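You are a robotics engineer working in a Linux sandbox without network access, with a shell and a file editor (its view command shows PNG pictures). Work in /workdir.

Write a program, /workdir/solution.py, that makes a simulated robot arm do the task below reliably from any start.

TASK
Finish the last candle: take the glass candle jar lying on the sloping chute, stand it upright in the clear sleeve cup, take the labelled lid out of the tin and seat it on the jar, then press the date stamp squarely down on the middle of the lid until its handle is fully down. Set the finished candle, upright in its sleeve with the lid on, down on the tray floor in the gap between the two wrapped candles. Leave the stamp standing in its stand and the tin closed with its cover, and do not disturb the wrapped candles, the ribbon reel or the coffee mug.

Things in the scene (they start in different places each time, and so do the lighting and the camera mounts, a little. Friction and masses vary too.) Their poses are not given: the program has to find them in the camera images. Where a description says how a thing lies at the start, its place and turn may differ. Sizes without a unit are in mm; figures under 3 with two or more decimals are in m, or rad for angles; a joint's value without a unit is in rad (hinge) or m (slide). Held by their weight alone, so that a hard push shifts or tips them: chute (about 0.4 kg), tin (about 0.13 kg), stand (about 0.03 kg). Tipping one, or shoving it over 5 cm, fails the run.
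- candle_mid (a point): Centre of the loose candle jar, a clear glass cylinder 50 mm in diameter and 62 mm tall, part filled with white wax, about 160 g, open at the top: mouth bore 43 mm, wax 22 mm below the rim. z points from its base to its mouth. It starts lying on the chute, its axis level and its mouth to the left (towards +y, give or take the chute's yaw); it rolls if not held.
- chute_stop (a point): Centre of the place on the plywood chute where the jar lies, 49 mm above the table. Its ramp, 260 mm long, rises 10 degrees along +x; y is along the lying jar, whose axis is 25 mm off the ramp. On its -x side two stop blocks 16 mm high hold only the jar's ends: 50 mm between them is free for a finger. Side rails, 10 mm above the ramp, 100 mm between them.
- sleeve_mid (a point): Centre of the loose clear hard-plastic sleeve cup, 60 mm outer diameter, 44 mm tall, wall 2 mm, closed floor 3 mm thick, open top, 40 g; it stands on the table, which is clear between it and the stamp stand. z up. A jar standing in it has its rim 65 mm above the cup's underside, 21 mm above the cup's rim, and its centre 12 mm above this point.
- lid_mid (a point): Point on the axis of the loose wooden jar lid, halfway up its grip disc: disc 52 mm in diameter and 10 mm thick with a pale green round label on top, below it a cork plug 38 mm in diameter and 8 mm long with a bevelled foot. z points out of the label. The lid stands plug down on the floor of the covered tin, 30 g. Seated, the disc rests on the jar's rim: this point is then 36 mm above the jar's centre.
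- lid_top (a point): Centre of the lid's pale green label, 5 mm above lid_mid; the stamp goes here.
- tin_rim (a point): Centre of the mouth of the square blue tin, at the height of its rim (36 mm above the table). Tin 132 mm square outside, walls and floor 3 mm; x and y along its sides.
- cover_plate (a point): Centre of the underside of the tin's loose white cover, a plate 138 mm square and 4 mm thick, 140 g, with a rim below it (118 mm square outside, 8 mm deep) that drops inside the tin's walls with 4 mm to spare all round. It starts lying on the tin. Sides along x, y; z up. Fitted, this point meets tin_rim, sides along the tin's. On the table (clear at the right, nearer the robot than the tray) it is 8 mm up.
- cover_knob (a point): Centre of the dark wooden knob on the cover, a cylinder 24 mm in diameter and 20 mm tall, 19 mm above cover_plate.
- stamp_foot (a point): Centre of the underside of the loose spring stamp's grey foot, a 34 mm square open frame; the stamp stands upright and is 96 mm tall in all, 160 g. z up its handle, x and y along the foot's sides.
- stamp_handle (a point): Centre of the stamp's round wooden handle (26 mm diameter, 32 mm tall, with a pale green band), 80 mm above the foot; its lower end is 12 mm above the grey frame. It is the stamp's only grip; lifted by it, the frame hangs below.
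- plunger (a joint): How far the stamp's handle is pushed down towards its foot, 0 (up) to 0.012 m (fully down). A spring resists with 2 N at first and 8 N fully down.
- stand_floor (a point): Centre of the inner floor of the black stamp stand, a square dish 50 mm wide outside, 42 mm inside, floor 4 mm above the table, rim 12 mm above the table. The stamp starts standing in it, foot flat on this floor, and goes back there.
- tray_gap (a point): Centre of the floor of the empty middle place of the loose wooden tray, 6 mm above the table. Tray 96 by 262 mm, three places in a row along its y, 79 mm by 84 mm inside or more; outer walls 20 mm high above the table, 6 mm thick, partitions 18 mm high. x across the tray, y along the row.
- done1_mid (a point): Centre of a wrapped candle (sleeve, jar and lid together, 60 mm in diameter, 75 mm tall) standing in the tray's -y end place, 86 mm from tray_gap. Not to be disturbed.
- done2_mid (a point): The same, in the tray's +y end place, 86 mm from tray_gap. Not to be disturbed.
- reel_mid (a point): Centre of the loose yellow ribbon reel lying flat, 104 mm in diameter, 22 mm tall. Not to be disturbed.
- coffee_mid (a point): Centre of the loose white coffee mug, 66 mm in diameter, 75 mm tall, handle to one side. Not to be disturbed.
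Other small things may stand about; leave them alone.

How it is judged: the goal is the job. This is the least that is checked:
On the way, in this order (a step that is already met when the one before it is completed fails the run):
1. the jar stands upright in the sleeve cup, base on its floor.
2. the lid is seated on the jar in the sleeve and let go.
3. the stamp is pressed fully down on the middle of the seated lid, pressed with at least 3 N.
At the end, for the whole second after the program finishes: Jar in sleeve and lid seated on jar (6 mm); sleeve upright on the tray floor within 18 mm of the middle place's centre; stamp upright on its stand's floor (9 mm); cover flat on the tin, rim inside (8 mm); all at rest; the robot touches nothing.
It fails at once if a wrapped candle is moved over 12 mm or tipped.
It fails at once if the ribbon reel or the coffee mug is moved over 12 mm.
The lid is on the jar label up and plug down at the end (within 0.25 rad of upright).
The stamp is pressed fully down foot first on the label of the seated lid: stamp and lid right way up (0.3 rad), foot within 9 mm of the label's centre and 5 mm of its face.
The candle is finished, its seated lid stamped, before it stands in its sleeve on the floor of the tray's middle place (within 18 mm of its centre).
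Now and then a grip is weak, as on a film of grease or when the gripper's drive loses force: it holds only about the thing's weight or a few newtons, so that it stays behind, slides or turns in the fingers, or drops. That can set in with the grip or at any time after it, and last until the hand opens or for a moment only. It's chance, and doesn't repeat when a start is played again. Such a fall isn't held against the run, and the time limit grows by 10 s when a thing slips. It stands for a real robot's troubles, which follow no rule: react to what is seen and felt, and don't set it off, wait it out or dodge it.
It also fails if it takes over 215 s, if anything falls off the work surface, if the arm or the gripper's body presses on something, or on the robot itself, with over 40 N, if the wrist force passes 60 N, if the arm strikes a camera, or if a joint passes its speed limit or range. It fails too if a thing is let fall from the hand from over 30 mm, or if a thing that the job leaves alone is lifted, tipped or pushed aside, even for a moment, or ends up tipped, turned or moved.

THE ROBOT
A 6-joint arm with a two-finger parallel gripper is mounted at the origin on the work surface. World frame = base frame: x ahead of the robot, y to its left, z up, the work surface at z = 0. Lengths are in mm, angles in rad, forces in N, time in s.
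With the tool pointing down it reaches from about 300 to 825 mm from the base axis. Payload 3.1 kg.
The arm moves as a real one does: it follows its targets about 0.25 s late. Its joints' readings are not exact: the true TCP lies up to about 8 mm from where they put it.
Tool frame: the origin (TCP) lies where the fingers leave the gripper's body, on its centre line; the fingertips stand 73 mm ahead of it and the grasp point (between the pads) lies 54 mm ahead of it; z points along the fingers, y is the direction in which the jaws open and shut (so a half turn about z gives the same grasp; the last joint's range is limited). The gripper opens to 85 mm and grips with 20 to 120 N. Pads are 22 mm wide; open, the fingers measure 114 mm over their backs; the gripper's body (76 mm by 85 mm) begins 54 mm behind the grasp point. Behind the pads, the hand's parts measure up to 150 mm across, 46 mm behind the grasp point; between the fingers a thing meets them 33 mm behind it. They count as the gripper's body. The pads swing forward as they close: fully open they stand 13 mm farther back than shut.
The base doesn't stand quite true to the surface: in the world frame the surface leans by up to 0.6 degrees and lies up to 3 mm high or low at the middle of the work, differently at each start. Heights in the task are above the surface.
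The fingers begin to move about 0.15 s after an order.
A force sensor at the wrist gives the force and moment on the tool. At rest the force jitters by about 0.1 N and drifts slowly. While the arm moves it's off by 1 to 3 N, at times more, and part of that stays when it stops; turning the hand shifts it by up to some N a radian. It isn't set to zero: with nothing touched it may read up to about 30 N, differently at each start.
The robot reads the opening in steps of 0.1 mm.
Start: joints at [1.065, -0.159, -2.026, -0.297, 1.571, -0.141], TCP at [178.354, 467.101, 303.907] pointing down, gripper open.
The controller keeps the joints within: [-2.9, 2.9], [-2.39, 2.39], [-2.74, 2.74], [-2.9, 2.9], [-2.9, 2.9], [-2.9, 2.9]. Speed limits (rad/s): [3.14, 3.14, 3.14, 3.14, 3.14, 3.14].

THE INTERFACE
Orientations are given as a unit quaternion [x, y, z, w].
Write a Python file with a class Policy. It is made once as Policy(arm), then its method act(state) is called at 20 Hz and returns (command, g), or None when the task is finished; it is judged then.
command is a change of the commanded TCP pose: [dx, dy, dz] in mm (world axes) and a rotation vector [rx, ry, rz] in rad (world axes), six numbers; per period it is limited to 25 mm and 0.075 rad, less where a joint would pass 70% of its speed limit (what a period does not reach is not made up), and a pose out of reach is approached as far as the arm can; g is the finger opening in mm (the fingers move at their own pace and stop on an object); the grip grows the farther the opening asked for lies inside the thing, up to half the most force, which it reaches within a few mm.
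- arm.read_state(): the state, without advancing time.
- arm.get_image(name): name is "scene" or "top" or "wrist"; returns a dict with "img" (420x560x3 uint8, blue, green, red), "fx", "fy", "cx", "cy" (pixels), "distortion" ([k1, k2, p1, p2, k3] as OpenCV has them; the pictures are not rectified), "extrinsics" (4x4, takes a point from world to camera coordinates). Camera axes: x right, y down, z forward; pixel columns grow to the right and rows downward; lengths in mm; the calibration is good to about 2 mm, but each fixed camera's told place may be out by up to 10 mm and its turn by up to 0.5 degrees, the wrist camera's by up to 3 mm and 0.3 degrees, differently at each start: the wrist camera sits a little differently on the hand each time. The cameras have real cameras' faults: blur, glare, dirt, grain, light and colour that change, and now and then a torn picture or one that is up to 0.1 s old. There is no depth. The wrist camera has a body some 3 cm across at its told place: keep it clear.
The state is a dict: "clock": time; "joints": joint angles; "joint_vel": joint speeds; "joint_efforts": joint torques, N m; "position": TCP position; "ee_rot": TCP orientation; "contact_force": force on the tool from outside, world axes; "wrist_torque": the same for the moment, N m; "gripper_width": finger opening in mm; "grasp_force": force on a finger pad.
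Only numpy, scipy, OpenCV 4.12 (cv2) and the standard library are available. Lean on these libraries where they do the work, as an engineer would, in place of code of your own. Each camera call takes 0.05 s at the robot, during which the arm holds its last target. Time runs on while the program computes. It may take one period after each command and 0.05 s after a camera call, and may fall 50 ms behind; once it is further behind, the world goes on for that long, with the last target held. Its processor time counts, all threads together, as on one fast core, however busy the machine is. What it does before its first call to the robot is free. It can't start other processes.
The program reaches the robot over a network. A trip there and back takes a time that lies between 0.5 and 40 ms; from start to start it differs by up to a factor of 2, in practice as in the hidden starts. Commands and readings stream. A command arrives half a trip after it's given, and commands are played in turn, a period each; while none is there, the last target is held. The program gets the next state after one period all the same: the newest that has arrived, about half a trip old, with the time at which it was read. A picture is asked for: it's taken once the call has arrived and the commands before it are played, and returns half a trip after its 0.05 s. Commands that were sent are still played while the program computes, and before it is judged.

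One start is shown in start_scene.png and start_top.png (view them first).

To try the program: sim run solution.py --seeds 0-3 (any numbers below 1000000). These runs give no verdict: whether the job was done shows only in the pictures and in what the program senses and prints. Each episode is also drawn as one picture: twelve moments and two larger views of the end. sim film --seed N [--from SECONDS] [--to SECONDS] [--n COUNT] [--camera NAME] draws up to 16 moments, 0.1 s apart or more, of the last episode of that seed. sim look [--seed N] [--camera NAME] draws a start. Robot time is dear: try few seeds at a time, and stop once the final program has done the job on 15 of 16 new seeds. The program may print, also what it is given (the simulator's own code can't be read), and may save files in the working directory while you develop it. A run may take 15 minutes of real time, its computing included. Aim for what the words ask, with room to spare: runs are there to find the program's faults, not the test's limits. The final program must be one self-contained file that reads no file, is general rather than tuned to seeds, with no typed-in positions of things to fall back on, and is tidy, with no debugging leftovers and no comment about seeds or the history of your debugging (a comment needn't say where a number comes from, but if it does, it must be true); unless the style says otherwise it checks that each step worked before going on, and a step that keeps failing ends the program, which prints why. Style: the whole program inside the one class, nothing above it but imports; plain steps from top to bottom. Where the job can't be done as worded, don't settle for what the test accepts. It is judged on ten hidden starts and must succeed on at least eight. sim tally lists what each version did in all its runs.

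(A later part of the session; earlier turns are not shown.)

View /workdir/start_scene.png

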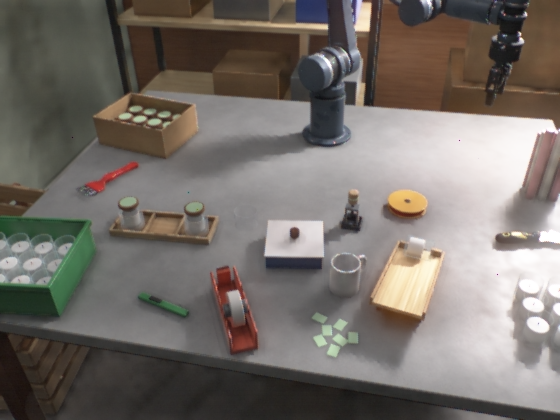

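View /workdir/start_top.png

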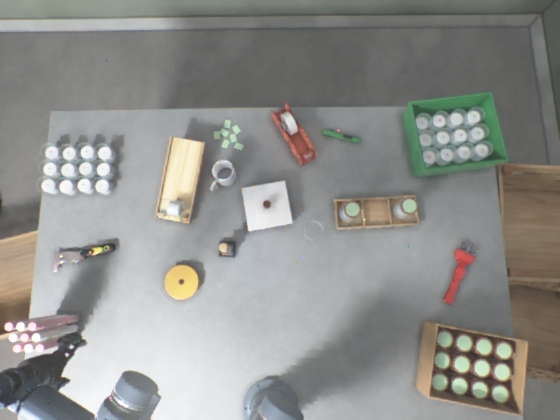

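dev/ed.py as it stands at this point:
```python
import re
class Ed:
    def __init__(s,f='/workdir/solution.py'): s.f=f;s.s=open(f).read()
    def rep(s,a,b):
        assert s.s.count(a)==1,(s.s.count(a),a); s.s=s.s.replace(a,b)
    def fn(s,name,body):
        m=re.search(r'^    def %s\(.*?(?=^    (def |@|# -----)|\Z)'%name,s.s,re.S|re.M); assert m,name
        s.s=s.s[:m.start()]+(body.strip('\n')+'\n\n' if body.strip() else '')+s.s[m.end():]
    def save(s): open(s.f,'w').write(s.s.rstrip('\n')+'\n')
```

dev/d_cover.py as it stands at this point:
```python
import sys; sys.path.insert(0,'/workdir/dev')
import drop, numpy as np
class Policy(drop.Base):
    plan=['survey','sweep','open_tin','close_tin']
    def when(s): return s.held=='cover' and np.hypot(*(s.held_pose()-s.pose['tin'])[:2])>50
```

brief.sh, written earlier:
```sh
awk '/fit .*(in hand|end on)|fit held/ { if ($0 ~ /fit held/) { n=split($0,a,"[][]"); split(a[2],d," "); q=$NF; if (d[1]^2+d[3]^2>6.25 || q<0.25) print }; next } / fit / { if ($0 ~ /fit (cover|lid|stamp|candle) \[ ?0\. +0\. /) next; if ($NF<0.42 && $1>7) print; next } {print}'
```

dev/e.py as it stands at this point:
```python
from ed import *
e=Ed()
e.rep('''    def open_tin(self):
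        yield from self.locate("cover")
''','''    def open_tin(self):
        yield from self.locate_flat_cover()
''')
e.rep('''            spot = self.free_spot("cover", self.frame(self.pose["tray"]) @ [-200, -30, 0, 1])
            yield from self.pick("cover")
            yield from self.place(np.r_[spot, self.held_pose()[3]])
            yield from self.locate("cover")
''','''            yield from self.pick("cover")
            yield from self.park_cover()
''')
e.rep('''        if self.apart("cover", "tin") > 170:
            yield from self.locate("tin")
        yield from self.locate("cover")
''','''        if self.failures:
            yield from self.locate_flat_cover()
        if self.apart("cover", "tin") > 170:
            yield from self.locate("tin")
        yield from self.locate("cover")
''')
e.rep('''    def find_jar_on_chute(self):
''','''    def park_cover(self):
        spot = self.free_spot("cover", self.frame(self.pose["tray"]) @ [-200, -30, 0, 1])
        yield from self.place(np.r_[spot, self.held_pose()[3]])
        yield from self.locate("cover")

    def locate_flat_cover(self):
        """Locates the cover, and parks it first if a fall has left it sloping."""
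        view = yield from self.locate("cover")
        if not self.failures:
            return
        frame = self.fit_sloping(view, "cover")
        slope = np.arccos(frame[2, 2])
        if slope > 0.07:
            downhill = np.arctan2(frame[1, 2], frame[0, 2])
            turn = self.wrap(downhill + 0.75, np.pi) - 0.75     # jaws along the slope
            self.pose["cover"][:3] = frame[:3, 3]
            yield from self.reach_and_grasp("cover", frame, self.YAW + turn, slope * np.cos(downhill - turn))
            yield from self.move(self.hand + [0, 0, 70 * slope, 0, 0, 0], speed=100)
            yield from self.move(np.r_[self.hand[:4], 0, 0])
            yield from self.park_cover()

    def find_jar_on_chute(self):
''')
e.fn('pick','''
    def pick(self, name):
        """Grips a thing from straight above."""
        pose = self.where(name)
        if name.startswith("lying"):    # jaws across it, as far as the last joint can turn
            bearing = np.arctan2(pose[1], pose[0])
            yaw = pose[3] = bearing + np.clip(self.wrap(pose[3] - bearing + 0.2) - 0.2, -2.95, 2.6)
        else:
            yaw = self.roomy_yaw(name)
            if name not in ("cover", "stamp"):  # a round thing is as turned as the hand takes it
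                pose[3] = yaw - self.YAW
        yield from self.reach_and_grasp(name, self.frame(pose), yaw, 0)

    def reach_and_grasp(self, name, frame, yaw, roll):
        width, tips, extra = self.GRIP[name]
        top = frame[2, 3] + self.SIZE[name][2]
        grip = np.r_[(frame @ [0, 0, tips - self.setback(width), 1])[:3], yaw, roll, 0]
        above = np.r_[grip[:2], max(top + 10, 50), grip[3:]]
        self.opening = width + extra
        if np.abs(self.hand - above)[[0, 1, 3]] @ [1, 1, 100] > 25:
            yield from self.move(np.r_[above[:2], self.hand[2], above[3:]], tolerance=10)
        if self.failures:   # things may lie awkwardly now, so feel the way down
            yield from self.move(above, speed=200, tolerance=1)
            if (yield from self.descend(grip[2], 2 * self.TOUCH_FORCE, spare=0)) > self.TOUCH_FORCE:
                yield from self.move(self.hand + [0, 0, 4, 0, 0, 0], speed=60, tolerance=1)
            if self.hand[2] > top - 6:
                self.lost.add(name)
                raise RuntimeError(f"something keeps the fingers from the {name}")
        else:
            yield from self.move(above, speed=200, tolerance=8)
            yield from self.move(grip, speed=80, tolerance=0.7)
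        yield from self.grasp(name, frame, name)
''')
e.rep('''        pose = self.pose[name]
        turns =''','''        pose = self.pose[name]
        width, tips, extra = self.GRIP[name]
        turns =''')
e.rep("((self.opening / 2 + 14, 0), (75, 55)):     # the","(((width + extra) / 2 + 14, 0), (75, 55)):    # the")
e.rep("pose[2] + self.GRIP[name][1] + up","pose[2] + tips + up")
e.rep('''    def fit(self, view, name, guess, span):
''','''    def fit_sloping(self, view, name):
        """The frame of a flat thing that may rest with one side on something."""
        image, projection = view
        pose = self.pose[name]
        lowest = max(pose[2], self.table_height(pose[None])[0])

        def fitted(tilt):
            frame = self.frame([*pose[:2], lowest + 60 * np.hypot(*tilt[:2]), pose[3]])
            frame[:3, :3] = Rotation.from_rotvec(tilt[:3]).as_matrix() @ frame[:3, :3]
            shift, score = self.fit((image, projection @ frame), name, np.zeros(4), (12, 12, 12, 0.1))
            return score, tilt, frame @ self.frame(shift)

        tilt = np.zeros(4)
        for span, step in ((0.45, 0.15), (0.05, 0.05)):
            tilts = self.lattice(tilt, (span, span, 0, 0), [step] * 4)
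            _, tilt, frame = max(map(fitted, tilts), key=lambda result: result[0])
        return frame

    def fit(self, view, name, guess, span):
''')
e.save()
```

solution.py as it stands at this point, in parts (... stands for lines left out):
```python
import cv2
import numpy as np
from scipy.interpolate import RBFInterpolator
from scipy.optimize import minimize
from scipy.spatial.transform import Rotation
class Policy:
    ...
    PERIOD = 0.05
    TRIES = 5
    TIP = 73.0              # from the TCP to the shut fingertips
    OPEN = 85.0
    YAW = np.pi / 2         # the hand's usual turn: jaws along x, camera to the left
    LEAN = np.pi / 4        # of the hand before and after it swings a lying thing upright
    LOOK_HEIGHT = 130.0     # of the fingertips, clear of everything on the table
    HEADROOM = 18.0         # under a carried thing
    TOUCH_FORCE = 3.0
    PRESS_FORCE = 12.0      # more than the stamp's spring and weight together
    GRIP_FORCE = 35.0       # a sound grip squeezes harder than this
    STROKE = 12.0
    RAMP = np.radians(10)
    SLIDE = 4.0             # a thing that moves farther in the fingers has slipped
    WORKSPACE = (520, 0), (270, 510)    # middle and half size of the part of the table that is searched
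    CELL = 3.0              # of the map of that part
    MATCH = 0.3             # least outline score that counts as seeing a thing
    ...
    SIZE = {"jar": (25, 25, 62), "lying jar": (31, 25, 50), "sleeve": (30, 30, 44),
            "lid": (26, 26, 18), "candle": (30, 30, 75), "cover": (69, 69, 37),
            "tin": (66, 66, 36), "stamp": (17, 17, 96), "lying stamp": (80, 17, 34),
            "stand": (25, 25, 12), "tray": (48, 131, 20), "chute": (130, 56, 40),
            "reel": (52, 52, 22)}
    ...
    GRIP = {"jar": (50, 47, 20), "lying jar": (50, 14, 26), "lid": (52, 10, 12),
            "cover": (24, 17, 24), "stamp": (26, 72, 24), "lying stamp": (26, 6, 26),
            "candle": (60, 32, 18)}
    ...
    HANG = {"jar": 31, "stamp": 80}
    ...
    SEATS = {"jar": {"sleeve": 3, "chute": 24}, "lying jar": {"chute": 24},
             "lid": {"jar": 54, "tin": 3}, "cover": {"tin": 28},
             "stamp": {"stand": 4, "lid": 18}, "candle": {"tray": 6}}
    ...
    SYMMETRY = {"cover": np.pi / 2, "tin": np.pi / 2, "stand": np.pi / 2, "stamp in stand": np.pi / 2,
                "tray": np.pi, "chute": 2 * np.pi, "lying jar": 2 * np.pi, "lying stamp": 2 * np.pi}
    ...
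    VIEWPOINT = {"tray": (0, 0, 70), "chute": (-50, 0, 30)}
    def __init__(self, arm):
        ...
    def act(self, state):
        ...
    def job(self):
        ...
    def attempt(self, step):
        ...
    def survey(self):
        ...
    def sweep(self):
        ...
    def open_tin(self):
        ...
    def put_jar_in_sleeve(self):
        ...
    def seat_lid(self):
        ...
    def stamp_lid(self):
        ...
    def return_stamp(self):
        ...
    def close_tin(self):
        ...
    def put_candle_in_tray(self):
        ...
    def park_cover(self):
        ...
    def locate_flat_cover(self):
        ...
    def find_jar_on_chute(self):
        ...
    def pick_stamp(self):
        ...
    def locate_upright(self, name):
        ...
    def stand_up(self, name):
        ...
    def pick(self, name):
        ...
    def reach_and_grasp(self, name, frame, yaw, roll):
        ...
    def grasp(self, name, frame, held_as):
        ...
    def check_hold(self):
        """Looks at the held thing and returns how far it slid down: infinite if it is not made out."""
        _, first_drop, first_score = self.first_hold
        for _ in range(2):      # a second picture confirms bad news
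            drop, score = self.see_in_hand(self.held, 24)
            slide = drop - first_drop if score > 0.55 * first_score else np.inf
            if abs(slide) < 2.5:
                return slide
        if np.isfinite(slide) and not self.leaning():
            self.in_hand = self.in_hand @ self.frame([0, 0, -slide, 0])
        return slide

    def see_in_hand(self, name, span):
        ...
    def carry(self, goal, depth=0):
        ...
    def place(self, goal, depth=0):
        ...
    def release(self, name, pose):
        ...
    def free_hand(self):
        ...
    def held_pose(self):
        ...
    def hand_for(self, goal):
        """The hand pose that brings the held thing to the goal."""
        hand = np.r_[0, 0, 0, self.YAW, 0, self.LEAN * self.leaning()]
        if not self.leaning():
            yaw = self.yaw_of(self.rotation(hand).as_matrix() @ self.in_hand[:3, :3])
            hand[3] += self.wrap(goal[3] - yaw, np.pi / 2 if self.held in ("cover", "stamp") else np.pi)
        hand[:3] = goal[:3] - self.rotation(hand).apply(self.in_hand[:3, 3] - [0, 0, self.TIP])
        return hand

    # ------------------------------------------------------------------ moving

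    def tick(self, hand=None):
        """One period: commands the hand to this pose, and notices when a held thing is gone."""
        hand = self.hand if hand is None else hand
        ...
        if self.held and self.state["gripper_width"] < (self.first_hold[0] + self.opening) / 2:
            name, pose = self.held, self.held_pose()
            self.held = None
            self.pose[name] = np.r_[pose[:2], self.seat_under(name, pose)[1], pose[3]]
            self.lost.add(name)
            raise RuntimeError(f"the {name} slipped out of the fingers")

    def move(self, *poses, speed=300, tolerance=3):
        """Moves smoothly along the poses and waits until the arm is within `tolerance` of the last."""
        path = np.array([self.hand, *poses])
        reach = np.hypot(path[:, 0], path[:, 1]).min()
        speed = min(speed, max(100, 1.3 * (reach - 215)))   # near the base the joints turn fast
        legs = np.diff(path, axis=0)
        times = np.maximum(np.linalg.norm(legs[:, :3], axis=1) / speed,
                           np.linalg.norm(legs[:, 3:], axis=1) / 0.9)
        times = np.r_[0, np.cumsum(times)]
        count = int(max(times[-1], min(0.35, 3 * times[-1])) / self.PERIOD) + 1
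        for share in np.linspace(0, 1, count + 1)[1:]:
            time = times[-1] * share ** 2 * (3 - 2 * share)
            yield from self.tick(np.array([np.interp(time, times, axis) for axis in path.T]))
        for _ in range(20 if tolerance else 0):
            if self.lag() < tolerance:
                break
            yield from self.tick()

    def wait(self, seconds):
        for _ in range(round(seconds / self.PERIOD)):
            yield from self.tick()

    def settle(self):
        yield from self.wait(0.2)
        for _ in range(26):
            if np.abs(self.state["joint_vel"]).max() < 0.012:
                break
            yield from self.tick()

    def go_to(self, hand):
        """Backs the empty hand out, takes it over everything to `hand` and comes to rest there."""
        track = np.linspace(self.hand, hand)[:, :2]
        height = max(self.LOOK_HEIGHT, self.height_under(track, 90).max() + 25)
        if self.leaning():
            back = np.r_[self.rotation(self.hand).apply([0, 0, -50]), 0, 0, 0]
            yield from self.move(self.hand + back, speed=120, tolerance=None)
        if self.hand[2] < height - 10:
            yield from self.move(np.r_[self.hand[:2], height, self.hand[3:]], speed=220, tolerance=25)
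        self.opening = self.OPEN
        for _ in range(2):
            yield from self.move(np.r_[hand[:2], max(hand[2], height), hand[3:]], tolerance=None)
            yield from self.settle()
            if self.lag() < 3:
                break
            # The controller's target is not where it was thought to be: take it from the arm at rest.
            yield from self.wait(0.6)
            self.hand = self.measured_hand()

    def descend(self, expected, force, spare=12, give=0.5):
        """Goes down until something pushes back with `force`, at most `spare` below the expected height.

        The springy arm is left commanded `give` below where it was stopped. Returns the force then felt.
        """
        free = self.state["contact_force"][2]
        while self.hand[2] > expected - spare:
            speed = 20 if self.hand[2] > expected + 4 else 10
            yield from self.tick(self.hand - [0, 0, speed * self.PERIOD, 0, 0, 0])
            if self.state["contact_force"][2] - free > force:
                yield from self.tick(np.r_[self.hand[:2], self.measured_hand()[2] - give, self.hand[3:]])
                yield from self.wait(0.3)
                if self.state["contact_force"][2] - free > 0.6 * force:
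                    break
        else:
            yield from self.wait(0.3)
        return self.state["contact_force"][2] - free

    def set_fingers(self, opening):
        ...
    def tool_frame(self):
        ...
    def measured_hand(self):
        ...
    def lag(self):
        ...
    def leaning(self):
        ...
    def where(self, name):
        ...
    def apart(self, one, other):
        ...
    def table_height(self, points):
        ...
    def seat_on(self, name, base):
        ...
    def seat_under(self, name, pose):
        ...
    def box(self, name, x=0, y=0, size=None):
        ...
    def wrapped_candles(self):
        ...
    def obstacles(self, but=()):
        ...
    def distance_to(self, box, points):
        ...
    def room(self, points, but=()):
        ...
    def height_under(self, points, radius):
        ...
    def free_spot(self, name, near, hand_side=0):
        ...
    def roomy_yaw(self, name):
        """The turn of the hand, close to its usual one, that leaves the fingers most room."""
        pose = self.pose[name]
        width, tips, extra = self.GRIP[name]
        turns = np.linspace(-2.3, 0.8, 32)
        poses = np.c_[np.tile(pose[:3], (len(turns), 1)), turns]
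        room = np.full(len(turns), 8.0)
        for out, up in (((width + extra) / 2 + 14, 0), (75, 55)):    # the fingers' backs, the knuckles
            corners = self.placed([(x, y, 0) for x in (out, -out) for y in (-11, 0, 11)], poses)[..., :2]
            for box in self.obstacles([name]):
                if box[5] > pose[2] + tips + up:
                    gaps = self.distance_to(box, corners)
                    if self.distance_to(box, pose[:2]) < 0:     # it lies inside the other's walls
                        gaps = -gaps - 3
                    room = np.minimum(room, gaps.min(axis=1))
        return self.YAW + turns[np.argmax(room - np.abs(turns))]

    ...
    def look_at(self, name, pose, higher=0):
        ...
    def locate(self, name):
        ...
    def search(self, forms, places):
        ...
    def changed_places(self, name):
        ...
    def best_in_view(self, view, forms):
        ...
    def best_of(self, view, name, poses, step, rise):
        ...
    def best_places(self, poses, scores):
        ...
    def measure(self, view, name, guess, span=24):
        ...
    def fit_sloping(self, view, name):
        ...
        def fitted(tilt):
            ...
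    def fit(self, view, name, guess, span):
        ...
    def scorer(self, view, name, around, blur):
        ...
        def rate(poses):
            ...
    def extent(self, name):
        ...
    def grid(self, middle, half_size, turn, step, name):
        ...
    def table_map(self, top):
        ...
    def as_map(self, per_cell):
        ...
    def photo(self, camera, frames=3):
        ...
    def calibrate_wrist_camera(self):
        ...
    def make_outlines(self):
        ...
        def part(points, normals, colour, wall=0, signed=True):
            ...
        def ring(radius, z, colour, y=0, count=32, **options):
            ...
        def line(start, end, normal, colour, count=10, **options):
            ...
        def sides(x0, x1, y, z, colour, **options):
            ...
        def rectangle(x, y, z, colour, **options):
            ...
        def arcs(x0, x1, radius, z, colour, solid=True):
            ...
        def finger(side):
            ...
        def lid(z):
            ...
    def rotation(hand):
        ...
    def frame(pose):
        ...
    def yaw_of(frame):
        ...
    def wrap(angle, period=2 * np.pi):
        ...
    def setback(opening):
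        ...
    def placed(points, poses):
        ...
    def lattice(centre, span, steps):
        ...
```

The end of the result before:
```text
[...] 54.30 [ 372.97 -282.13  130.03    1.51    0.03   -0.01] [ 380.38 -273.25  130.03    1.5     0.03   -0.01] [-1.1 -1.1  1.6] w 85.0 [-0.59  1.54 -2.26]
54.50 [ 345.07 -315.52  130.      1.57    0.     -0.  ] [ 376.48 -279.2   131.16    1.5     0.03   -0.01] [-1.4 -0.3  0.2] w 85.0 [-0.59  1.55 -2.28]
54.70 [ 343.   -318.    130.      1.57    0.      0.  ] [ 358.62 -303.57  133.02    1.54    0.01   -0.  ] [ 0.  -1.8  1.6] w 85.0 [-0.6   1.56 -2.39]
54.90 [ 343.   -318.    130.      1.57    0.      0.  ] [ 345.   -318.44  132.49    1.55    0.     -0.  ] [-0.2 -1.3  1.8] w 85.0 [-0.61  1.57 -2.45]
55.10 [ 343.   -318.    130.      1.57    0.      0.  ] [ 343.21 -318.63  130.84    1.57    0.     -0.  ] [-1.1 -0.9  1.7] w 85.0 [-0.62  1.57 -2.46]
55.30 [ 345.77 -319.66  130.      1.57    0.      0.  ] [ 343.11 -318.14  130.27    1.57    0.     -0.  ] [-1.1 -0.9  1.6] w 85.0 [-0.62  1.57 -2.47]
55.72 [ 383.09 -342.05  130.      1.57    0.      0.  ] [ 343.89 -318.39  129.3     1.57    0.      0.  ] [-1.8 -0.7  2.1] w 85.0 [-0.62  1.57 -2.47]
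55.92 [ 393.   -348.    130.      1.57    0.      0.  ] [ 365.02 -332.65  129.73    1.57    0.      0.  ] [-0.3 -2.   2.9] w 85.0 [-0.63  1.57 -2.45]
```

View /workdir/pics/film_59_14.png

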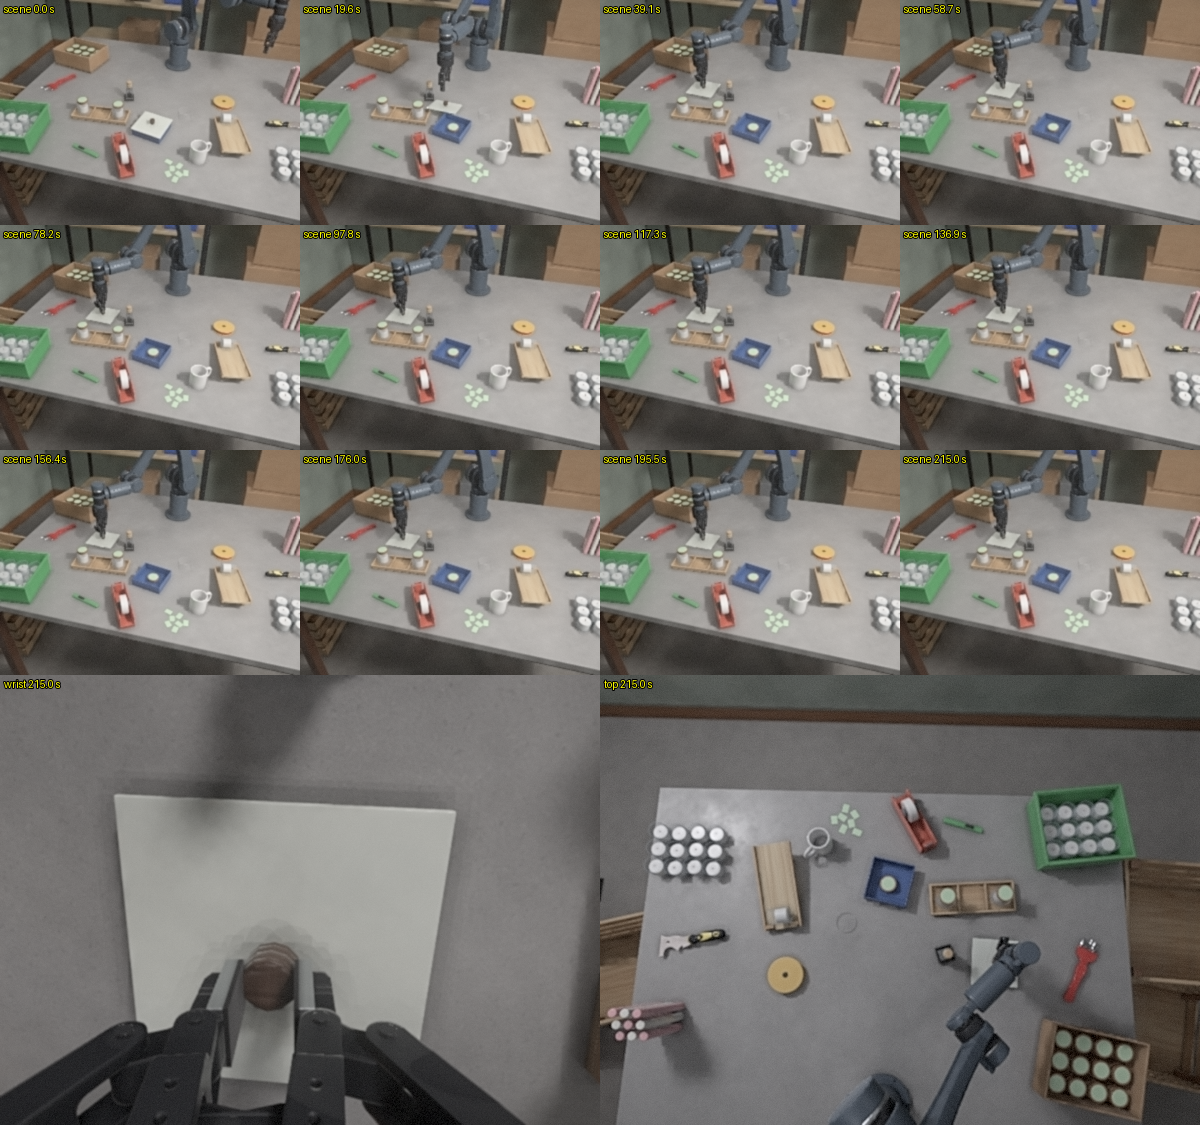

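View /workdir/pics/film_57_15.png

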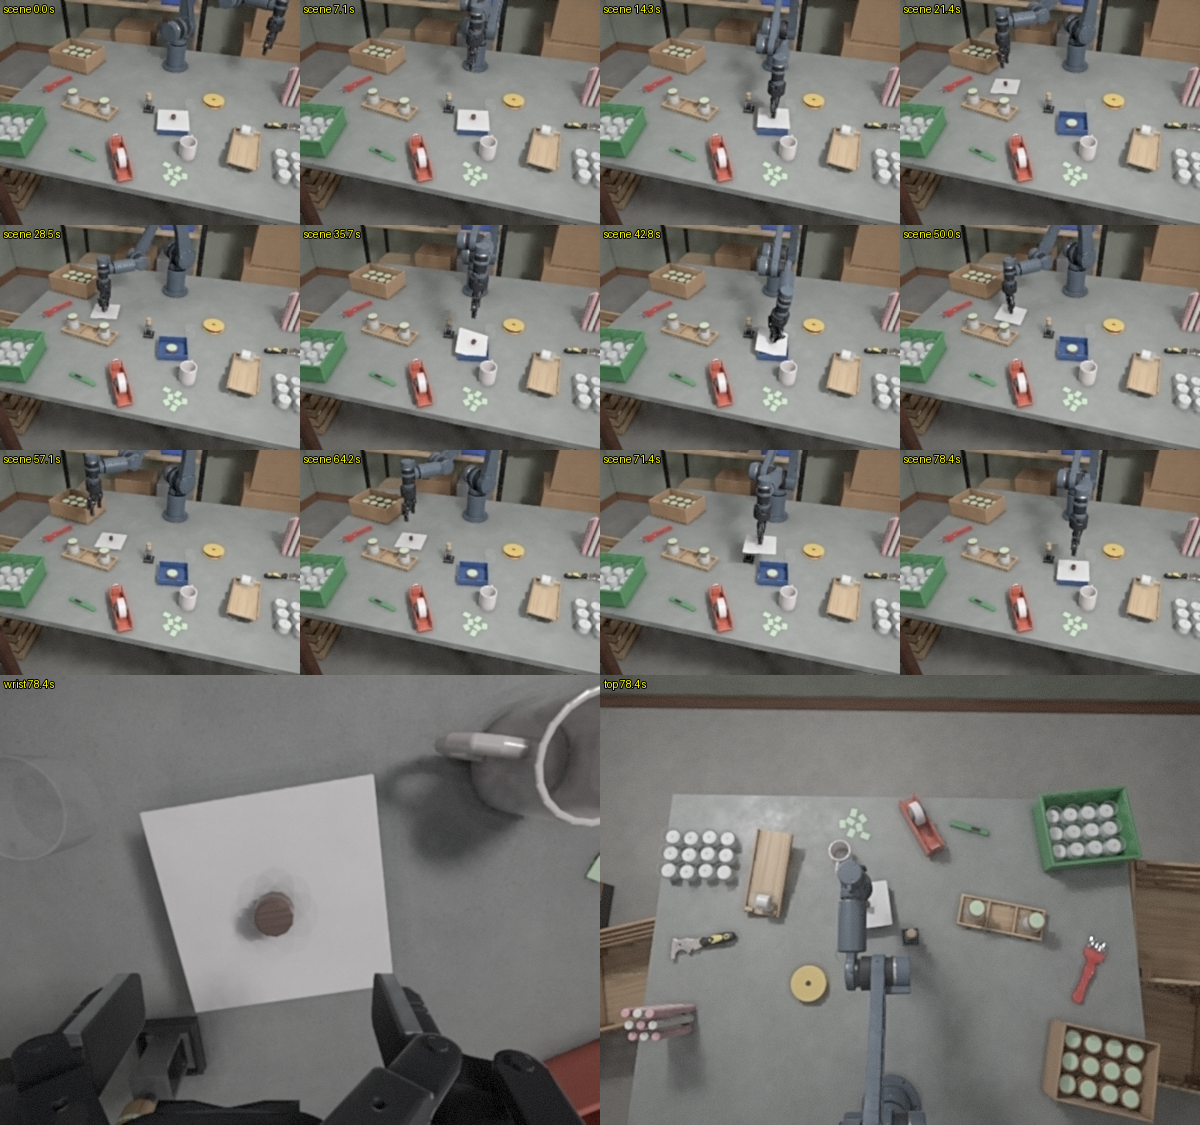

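```bash
cd /workdir/dev; cat > e.py <<'E'
from ed import *
e=Ed()
e.fn('move','''
    def move(self, *poses, speed=300, tolerance=3):
        """Moves along the poses and waits until the arm is within `tolerance` of the last, if one is given."""
        force = np.array(self.state["contact_force"])
        yield from self.follow(poses, speed)
        if tolerance is None:
            return
        for _ in range(25):
            if self.lag() < tolerance:
                return
            yield from self.tick()
        if self.lag() > 3 and np.linalg.norm(self.state["contact_force"] - force) < 10:
            # The controller cut a command short: its target is where the arm has come to rest.
            self.hand = self.measured_hand()
            yield from self.follow(poses[-1:], 100)
            yield from self.settle()

    def follow(self, poses, speed):
        """Commands a path that starts and ends smoothly."""
        path = np.array([self.hand, *poses])
        reach = np.hypot(path[:, 0], path[:, 1]).min()
        speed = min(speed, max(100, 1.3 * (reach - 215)))   # near the base the joints turn fast
        rates = np.array([speed, speed, speed, 0.9, 0.4, 0.9])
        times = np.r_[0, np.cumsum(np.linalg.norm(np.diff(path, axis=0) / rates, axis=1))]
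        count = int(max(times[-1], min(0.35, 3 * times[-1])) / self.PERIOD) + 1
        for share in np.linspace(0, 1, count + 1)[1:]:
            time = times[-1] * share ** 2 * (3 - 2 * share)
            yield from self.tick(np.array([np.interp(time, times, axis) for axis in path.T]))
''')
e.rep('''        for _ in range(2):
            yield from self.move(np.r_[hand[:2], max(hand[2], height), hand[3:]], tolerance=None)
            yield from self.settle()
            if self.lag() < 3:
                break
            # The controller's target is not where it was thought to be: take it from the arm at rest.
            yield from self.wait(0.6)
            self.hand = self.measured_hand()
''','''        yield from self.move(np.r_[hand[:2], max(hand[2], height), hand[3:]])
        yield from self.settle()
''')
e.rep('''        while self.hand[2] > expected - spare:
            speed''','''        for _ in range(200):
            if self.hand[2] <= expected - spare:
                yield from self.wait(0.3)
                break
            speed''')
e.rep('''                    break
        else:
            yield from self.wait(0.3)
''','''                    break
''')
e.rep('''            hand[3] += self.wrap(goal[3] - yaw, np.pi / 2 if self.held in ("cover", "stamp") else np.pi)
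''','''            hand[3] += self.allowed_turn(goal[3] - yaw, np.pi / 2 if self.held in ("cover", "stamp") else np.pi)
''')
e.rep('''        return hand

''','''        return hand

    def allowed_turn(self, turn, period):
        """The like of this turn of the hand that keeps the last joint from its limit."""
        return self.MOST_TURN - (self.MOST_TURN - turn) % period

''')
e.rep("turn = self.wrap(downhill + 0.75, np.pi) - 0.75     # jaws","turn = self.allowed_turn(downhill, np.pi)   # jaws")
e.rep("turns = np.linspace(-2.3, 0.8, 32)","turns = self.MOST_TURN - np.arange(0, np.pi, 0.1)")
e.rep('''    LEAN = ''','''    MOST_TURN = 0.4         # of the hand beyond its usual turn
    LEAN = ''')
e.save()
E
python3 e.py; sed -i 's/^    def keep/    def fit_sloping(s,view,name):\n        s.quiet=True;f=super().fit_sloping(view,name);s.quiet=False;print("sloping",f[:3,2],f[:3,3]);return f\n    def follow(s,poses,speed):\n        if len(poses)==1 and speed==100 and s.lag()<1e-6 and s.state["clock"]>1: print("%.1f RESYNC"%s.state["clock"],s.hand,poses[0])\n        return super().follow(poses,speed)\n    def keep/' wrap.py
cd ..; (sim run dev/d_cover.py --seeds 14 > dev/o1.txt 2>&1 &  sim run dev/wrap.py --seeds 11,16 > dev/o2.txt 2>&1; wait); cat dev/o1.txt dev/o2.txt | sh dev/brief.sh | grep -v " 0\.[0-9] best"
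```

```text
seed 14: ran (51.16 s, 2.98 s of it while the program computed)
  peaks (forces smoothed over 0.04 s; joint_speed as a share of its limit): {'wrist_N': 7.49, 'joint_speed': 0.42}
  printed:
    id 227248_666
    4.4 RESYNC [466.31  48.06 192.69   1.57  -0.     0.02] [466.    44.   185.     1.57   0.     0.  ]
    5.5 best sleeve [567.18 145.57   2.92   0.  ] 0.13 hand [466.  44. 185.]
    5.5 best stamp in stand [545.92  -6.06   1.64  -0.24] 0.08 hand [466.  44. 185.]
    7.2 best sleeve [ 404.93 -176.31   -3.41    0.  ] 0.17 hand [ 457. -103.  185.]
    7.2 best stamp in stand [ 424.5  -172.66    2.77    0.05] 0.53 hand [ 457. -103.  185.]
    9.2 best sleeve [511.15 124.51  -2.81   0.  ] 0.56 hand [508. 164. 185.]
    DROP 15.2 cover [607.61 -47.64 102.38  -0.2 ]
    16 s, open_tin: the cover slipped out of the fingers
    17.7 best cover [510.66 -66.44  -4.49  -0.06] 0.52 hand [ 507.14 -190.51  230.  ]
    sloping [-0.3   0.    0.96] [510.17 -65.29  16.21]
    23.4 descend None short -0.0 force -0.0 peak 0.5 47.970000000000006 0
    32.1 descend cover short -0.0 force 9.1 peak 9.6 21.894000000000002 60
    44.9 fit held cover  d [0.   0.   3.56 0.  ] q 0.22
    44.9 fit held cover  d [0. 0. 0. 0.] q 0.20
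    47.5 descend cover short -0.1 force 7.9 peak 8.2 21.771 60
    done
    wall 232 in act 69
seed 14 drawn, picture: /workdir/pics/film_60_14.png
1 run
seed 11: ran (138.72 s, 2.64 s of it while the program computed)
  peaks (forces smoothed over 0.04 s; joint_speed as a share of its limit): {'wrist_N': 14.68, 'joint_speed': 0.44}
  printed:
    id 227248_669
    4.4 best sleeve [ 423.77 -163.67   -5.64    0.  ] 0.40 hand [ 469. -100.  185.]
    4.4 best stamp in stand [ 532.04 -181.92    2.9     0.18] 0.16 hand [ 469. -100.  185.]
    6.5 best stamp in stand [468.45 152.66   0.34   0.46] 0.58 hand [472.  50. 185.]
    18.8 descend cover short 0.2 force 7.3 peak 7.4 21.648 60
    29.0 fit held jar end on  d [10.03 -0.18  0.    0.  ] q 0.62
    29.0 fit held jar end on  d [11.92  0.14  0.    0.  ] q 0.59
    31.0 descend jar short 1.6 force -0.8 peak 3.1 49.815000000000005 5
    31 s, put_jar_in_sleeve: the lying jar is not held firmly: slid 10 mm
    38.0 best jar [514.55 305.04  13.02   0.  ] 0.22 hand [463.87 278.29 230.  ]
    38.0 best lying jar [462.67 278.78  22.02   1.37] 0.63 hand [463.87 278.29 230.  ]
    52.3 descend jar short 2.6 force 7.7 peak 8.2 47.970000000000006 62
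    58.9 descend None short 1.9 force -0.4 peak 0.5 69.98700000000001 0
    66.6 descend jar short 1.4 force 6.0 peak 9.3 46.986 65
    68.8 fit sleeve [ 423.98 -163.32   -5.54    0.  ] d [-0.45  0.76  0.73  0.  ] q 0.37
    80.9 descend lid short 1.6 force 6.3 peak 7.0 46.986 62
    84.3 fit stand [470.56 153.22  -4.91   0.3 ] d [ 1.36  0.71  0.   -0.16] q 0.37
    93.8 descend stamp short 1.9 force 15.0 peak 16.0 23.985000000000003 62
    100.4 descend stamp short -1.2 force 3.9 peak 4.1 23.985000000000003 60
    102.1 fit stand [469.23 153.04  -4.91   0.3 ] d [-0.65  0.17  0.    0.  ] q 0.32
    117.9 descend cover short -0.2 force 6.0 peak 6.4 21.771 60
    135.5 descend candle short -0.9 force 5.1 peak 5.3 57.93300000000001 65
    The candle is finished.
    wall 552 in act 101
seed 16: ran (122.18 s, 2.07 s of it while the program computed)
  peaks (forces smoothed over 0.04 s; joint_speed as a share of its limit): {'wrist_N': 14.11, 'joint_speed': 0.45}
  printed:
    id 227248_671
    4.7 best sleeve [ 465.69 -122.67    0.67    0.  ] 0.12 hand [ 460. -175.  185.]
    4.7 best stamp in stand [ 479.26 -142.93    3.04   -0.06] 0.63 hand [ 460. -175.  185.]
    6.8 best sleeve [443.49  86.19  -0.76   0.  ] 0.61 hand [469.  95. 185.]
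    18.3 descend cover short 2.0 force 4.2 peak 4.9 21.771 60
    36.8 descend jar short 1.2 force 6.1 peak 11.4 48.093 63
    51.5 descend jar short 0.6 force 8.0 peak 8.5 47.47800000000001 63
    64.6 descend lid short 0.9 force 5.7 peak 8.8 46.986 62
    77.0 descend stamp short 0.6 force 14.9 peak 15.5 23.985000000000003 62
    83.1 descend stamp short -1.3 force 3.5 peak 4.0 23.985000000000003 60
    100.0 descend cover short 0.3 force 7.1 peak 7.8 21.648 60
    118.5 descend candle short -1.3 force 3.1 peak 3.2 56.949000000000005 65
    The candle is finished.
    wall 473 in act 104
seed 11 drawn, picture: /workdir/pics/film_62_11.png
seed 16 drawn, picture: /workdir/pics/film_62_16.png
2 run
```

View /workdir/pics/film_62_11.png

```bash
cd /workdir; awk 'length>120{print FILENAME": "FNR": "length}' solution.py; awk '/^seed 16: /,0' dev/o2.txt | grep -v "fit held" | cut -c1-120; sim tally | tail -9; python3 -m pyflakes solution.py 2>&1 | head
```

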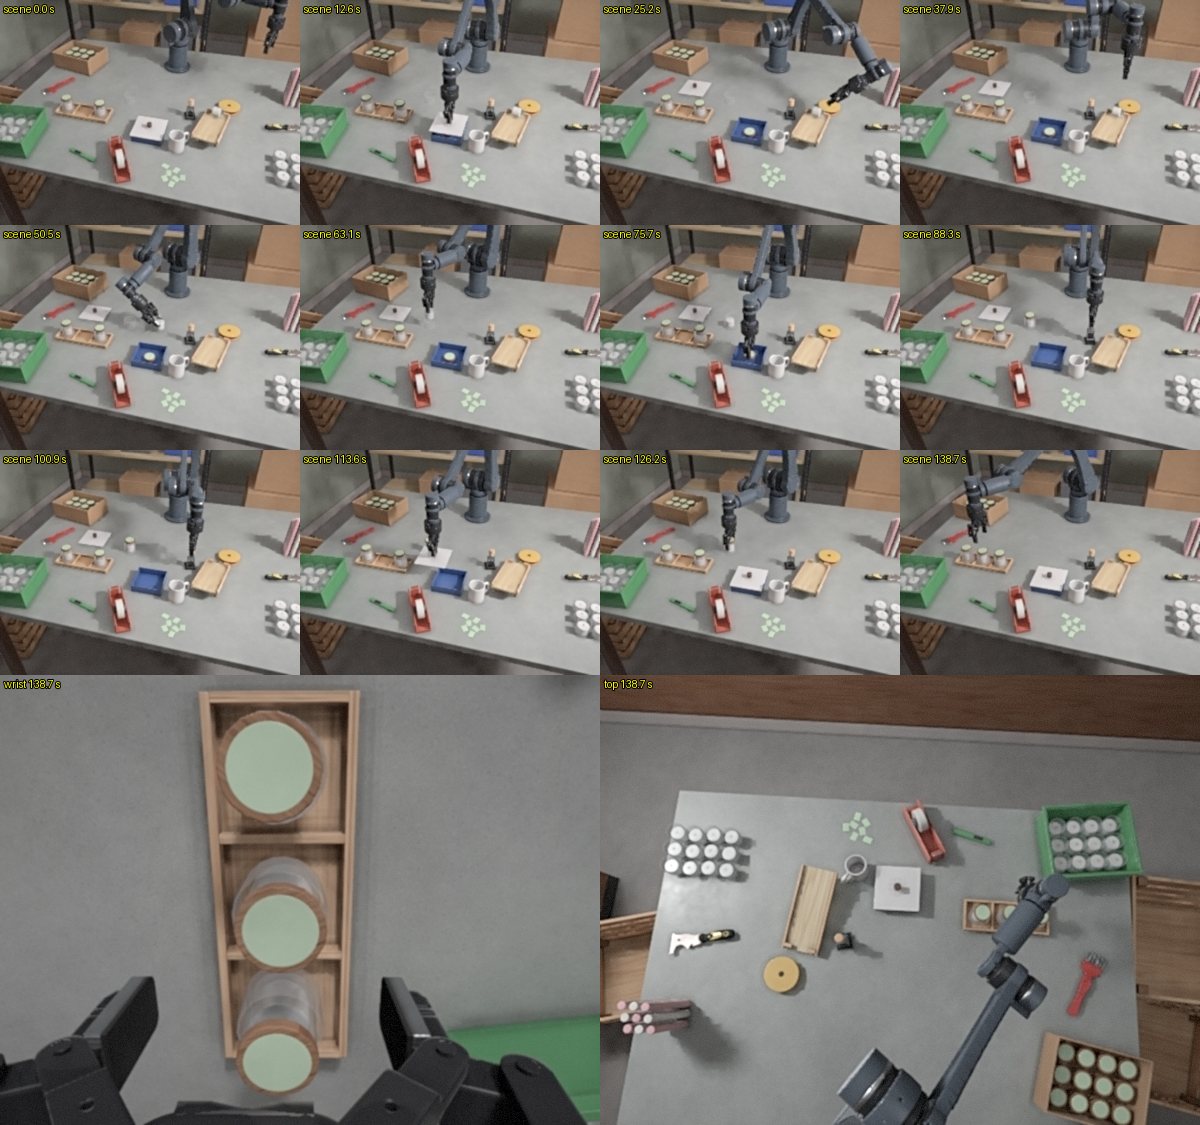

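```text
solution.py: 977: 121
seed 16: ran (122.18 s, 2.07 s of it while the program computed)
  peaks (forces smoothed over 0.04 s; joint_speed as a share of its limit): {'wrist_N': 14.11, 'joint_speed': 0.45}
  printed:
    id 227248_671
    0.3 best covered tin [545.34  -2.23   0.     0.09] 0.84 hand [176.72 465.87 229.17]
    0.3 best tray [ 619.83 -321.13    0.      0.25] 0.64 hand [176.72 465.87 229.17]
    0.3 best chute [586.56 272.07   0.    -0.1 ] 0.68 hand [176.72 465.87 229.17]
    0.3 best reel [340.78 276.9    0.     0.  ] 0.69 hand [176.72 465.87 229.17]
    4.7 best sleeve [ 465.69 -122.67    0.67    0.  ] 0.12 hand [ 460. -175.  185.]
    4.7 best stamp in stand [ 479.26 -142.93    3.04   -0.06] 0.63 hand [ 460. -175.  185.]
    6.8 best sleeve [443.49  86.19  -0.76   0.  ] 0.61 hand [469.  95. 185.]
    8.2 fit cover [548.68  11.5   28.98   0.11] d [ 3.34 13.73  0.98  0.01] q 0.80
    11.2 fit cover [0.   0.   0.14 0.  ] d [0.   0.   0.14 0.  ] q 0.50
    18.3 descend cover short 2.0 force 4.2 peak 4.9 21.771 60
    20.2 fit cover [ 435.14 -397.83    3.61    0.11] d [ 2.14  1.17  2.62 -0.  ] q 0.82
    23.3 fit chute [589.78 288.96   1.02  -0.08] d [ 3.22 16.89  0.    0.02] q 0.49
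    23.3 fit lying jar [493.56 292.92  25.02   1.49] d [ 0.44 -4.09  0.    0.  ] q 0.64
    27.9 fit jar end on [0.98 0.12 0.   0.  ] d [0.98 0.12 0.   0.  ] q 0.61
    36.8 descend jar short 1.2 force 6.1 peak 11.4 48.093 63
    40.2 fit sleeve [444.09  86.18  -0.29   0.  ] d [ 0.6  -0.   -1.52  0.  ] q 0.71
    41.8 fit jar [382.4  -10.07   0.67   0.  ] d [0.4  1.93 0.   0.  ] q 0.60
    44.7 fit jar in hand [0.  0.  0.8 0. ] d [0.  0.  0.8 0. ] q 0.39
    51.5 descend jar short 0.6 force 8.0 peak 8.5 47.47800000000001 63
    53.3 fit jar [445.21  86.94   2.71   0.  ] d [1.12 0.75 0.   0.  ] q 0.59
    53.7 fit sleeve [443.97  86.19  -0.29   0.  ] d [-0.12  0.01 -0.05  0.  ] q 0.50
    55.0 fit tin [549.22  11.24   1.02   0.1 ] d [ 3.88 13.47  0.    0.01] q 0.70
    55.9 fit lid [552.69   5.37   4.02   0.1 ] d [ 3.47 -5.87  0.    0.  ] q 0.79
    59.1 fit lid [0.   0.   1.12 0.  ] d [0.   0.   1.12 0.  ] q 0.62
    64.6 descend lid short 0.9 force 5.7 peak 8.8 46.986 62
    66.2 fit lid [446.92  87.47  56.71   0.  ] d [1.71 0.53 0.   0.  ] q 0.69
    66.2 fit lid [446.98  87.53  56.88   0.  ] d [0.06 0.06 0.17 0.  ] q 0.69
    67.9 fit stamp [ 479.57 -142.98    7.04   -0.06] d [ 0.32 -0.05  0.    0.  ] q 0.56
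    67.9 fit stamp [ 479.42 -143.48    5.78   -0.06] d [-0.16 -0.5   0.    0.  ] q 0.57
    67.9 fit stand [ 479.3  -142.04    1.78   -0.04] d [-0.11  1.44  0.    0.02] q 0.77
    70.8 fit stamp [ 0.    0.   -0.84  0.  ] d [ 0.    0.   -0.84  0.  ] q 0.41
    77.0 descend stamp short 0.6 force 14.9 peak 15.5 23.985000000000003 62
    83.1 descend stamp short -1.3 force 3.5 peak 4.0 23.985000000000003 60
    84.9 fit stamp [ 479.7  -140.58    5.78   -0.04] d [0.34 2.18 0.   0.  ] q 0.57
    84.9 fit stand [ 477.32 -140.96    1.78   -0.04] d [-2.04  1.8   0.    0.  ] q 0.75
    86.3 fit tin [549.31  10.46   0.97   0.1 ] d [ 0.09 -0.78  0.   -0.  ] q 0.67
    88.8 fit cover [ 434.88 -397.63    3.28    0.1 ] d [-0.25  0.19 -0.29 -0.  ] q 0.82
    91.8 fit cover [0.   0.   0.47 0.  ] d [0.   0.   0.47 0.  ] q 0.47
    100.0 descend cover short 0.3 force 7.1 peak 7.8 21.648 60
    101.8 fit cover [551.67  11.21  29.79   0.11] d [2.35 0.75 0.82 0.  ] q 0.74
    103.8 fit tray [ 625.34 -303.27    2.58    0.26] d [ 5.51 17.86 -0.23  0.01] q 0.53
    106.3 fit candle [444.83  87.43  -0.23   0.  ] d [0.86 1.24 0.   0.  ] q 0.74
    109.5 fit candle [ 2.01 -1.   -0.05  0.  ] d [ 2.01 -1.   -0.05  0.  ] q 0.48
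    118.5 descend candle short -1.3 force 3.1 peak 3.2 56.949000000000005 65
    120.8 fit candle [ 627.68 -300.2     8.58    0.26] d [2.34 3.07 0.   0.  ] q 0.60
    The candle is finished.
    wall 473 in act 104
seed 11 drawn, picture: /workdir/pics/film_62_11.png
seed 16 drawn, picture: /workdir/pics/film_62_16.png
2 run
version 10, dev/d_lid.py: 1 runs, on seeds 8; peak wrist force 8 N, highest fall 38 mm, largest shift of a thing to be left alone 2 mm
version 11, dev/wrap.py: 3 runs, on seeds 10-12; peak wrist force 48 N, highest fall 1 mm, largest shift of a thing to be left alone 3 mm
version 12, dev/probe4.py: 20 runs, on seeds 9-28; peak wrist force 1 N, highest fall 0 mm, largest shift of a thing to be left alone 0 mm
version 13, dev/wrap.py: 3 runs, on seeds 11,17,22; peak wrist force 16 N, highest fall 11 mm, largest shift of a thing to be left alone 2 mm
version 14, dev/d_cover.py: 5 runs, on seeds 13-14; peak wrist force 13 N, highest fall 42 mm, largest shift of a thing to be left alone 0 mm
version 15, dev/d_candle.py: 1 runs, on seeds 9; peak wrist force 10 N, highest fall 30 mm, largest shift of a thing to be left alone 1 mm
version 16, dev/d_cover2.py: 1 runs, on seeds 15; peak wrist force 8 N, highest fall 57 mm, largest shift of a thing to be left alone 0 mm
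version 17, dev/wrap.py: 2 runs, on seeds 11,16; peak wrist force 15 N, highest fall 1 mm, largest shift of a thing to be left alone 0 mm
The program as it stands hasn't run.
```

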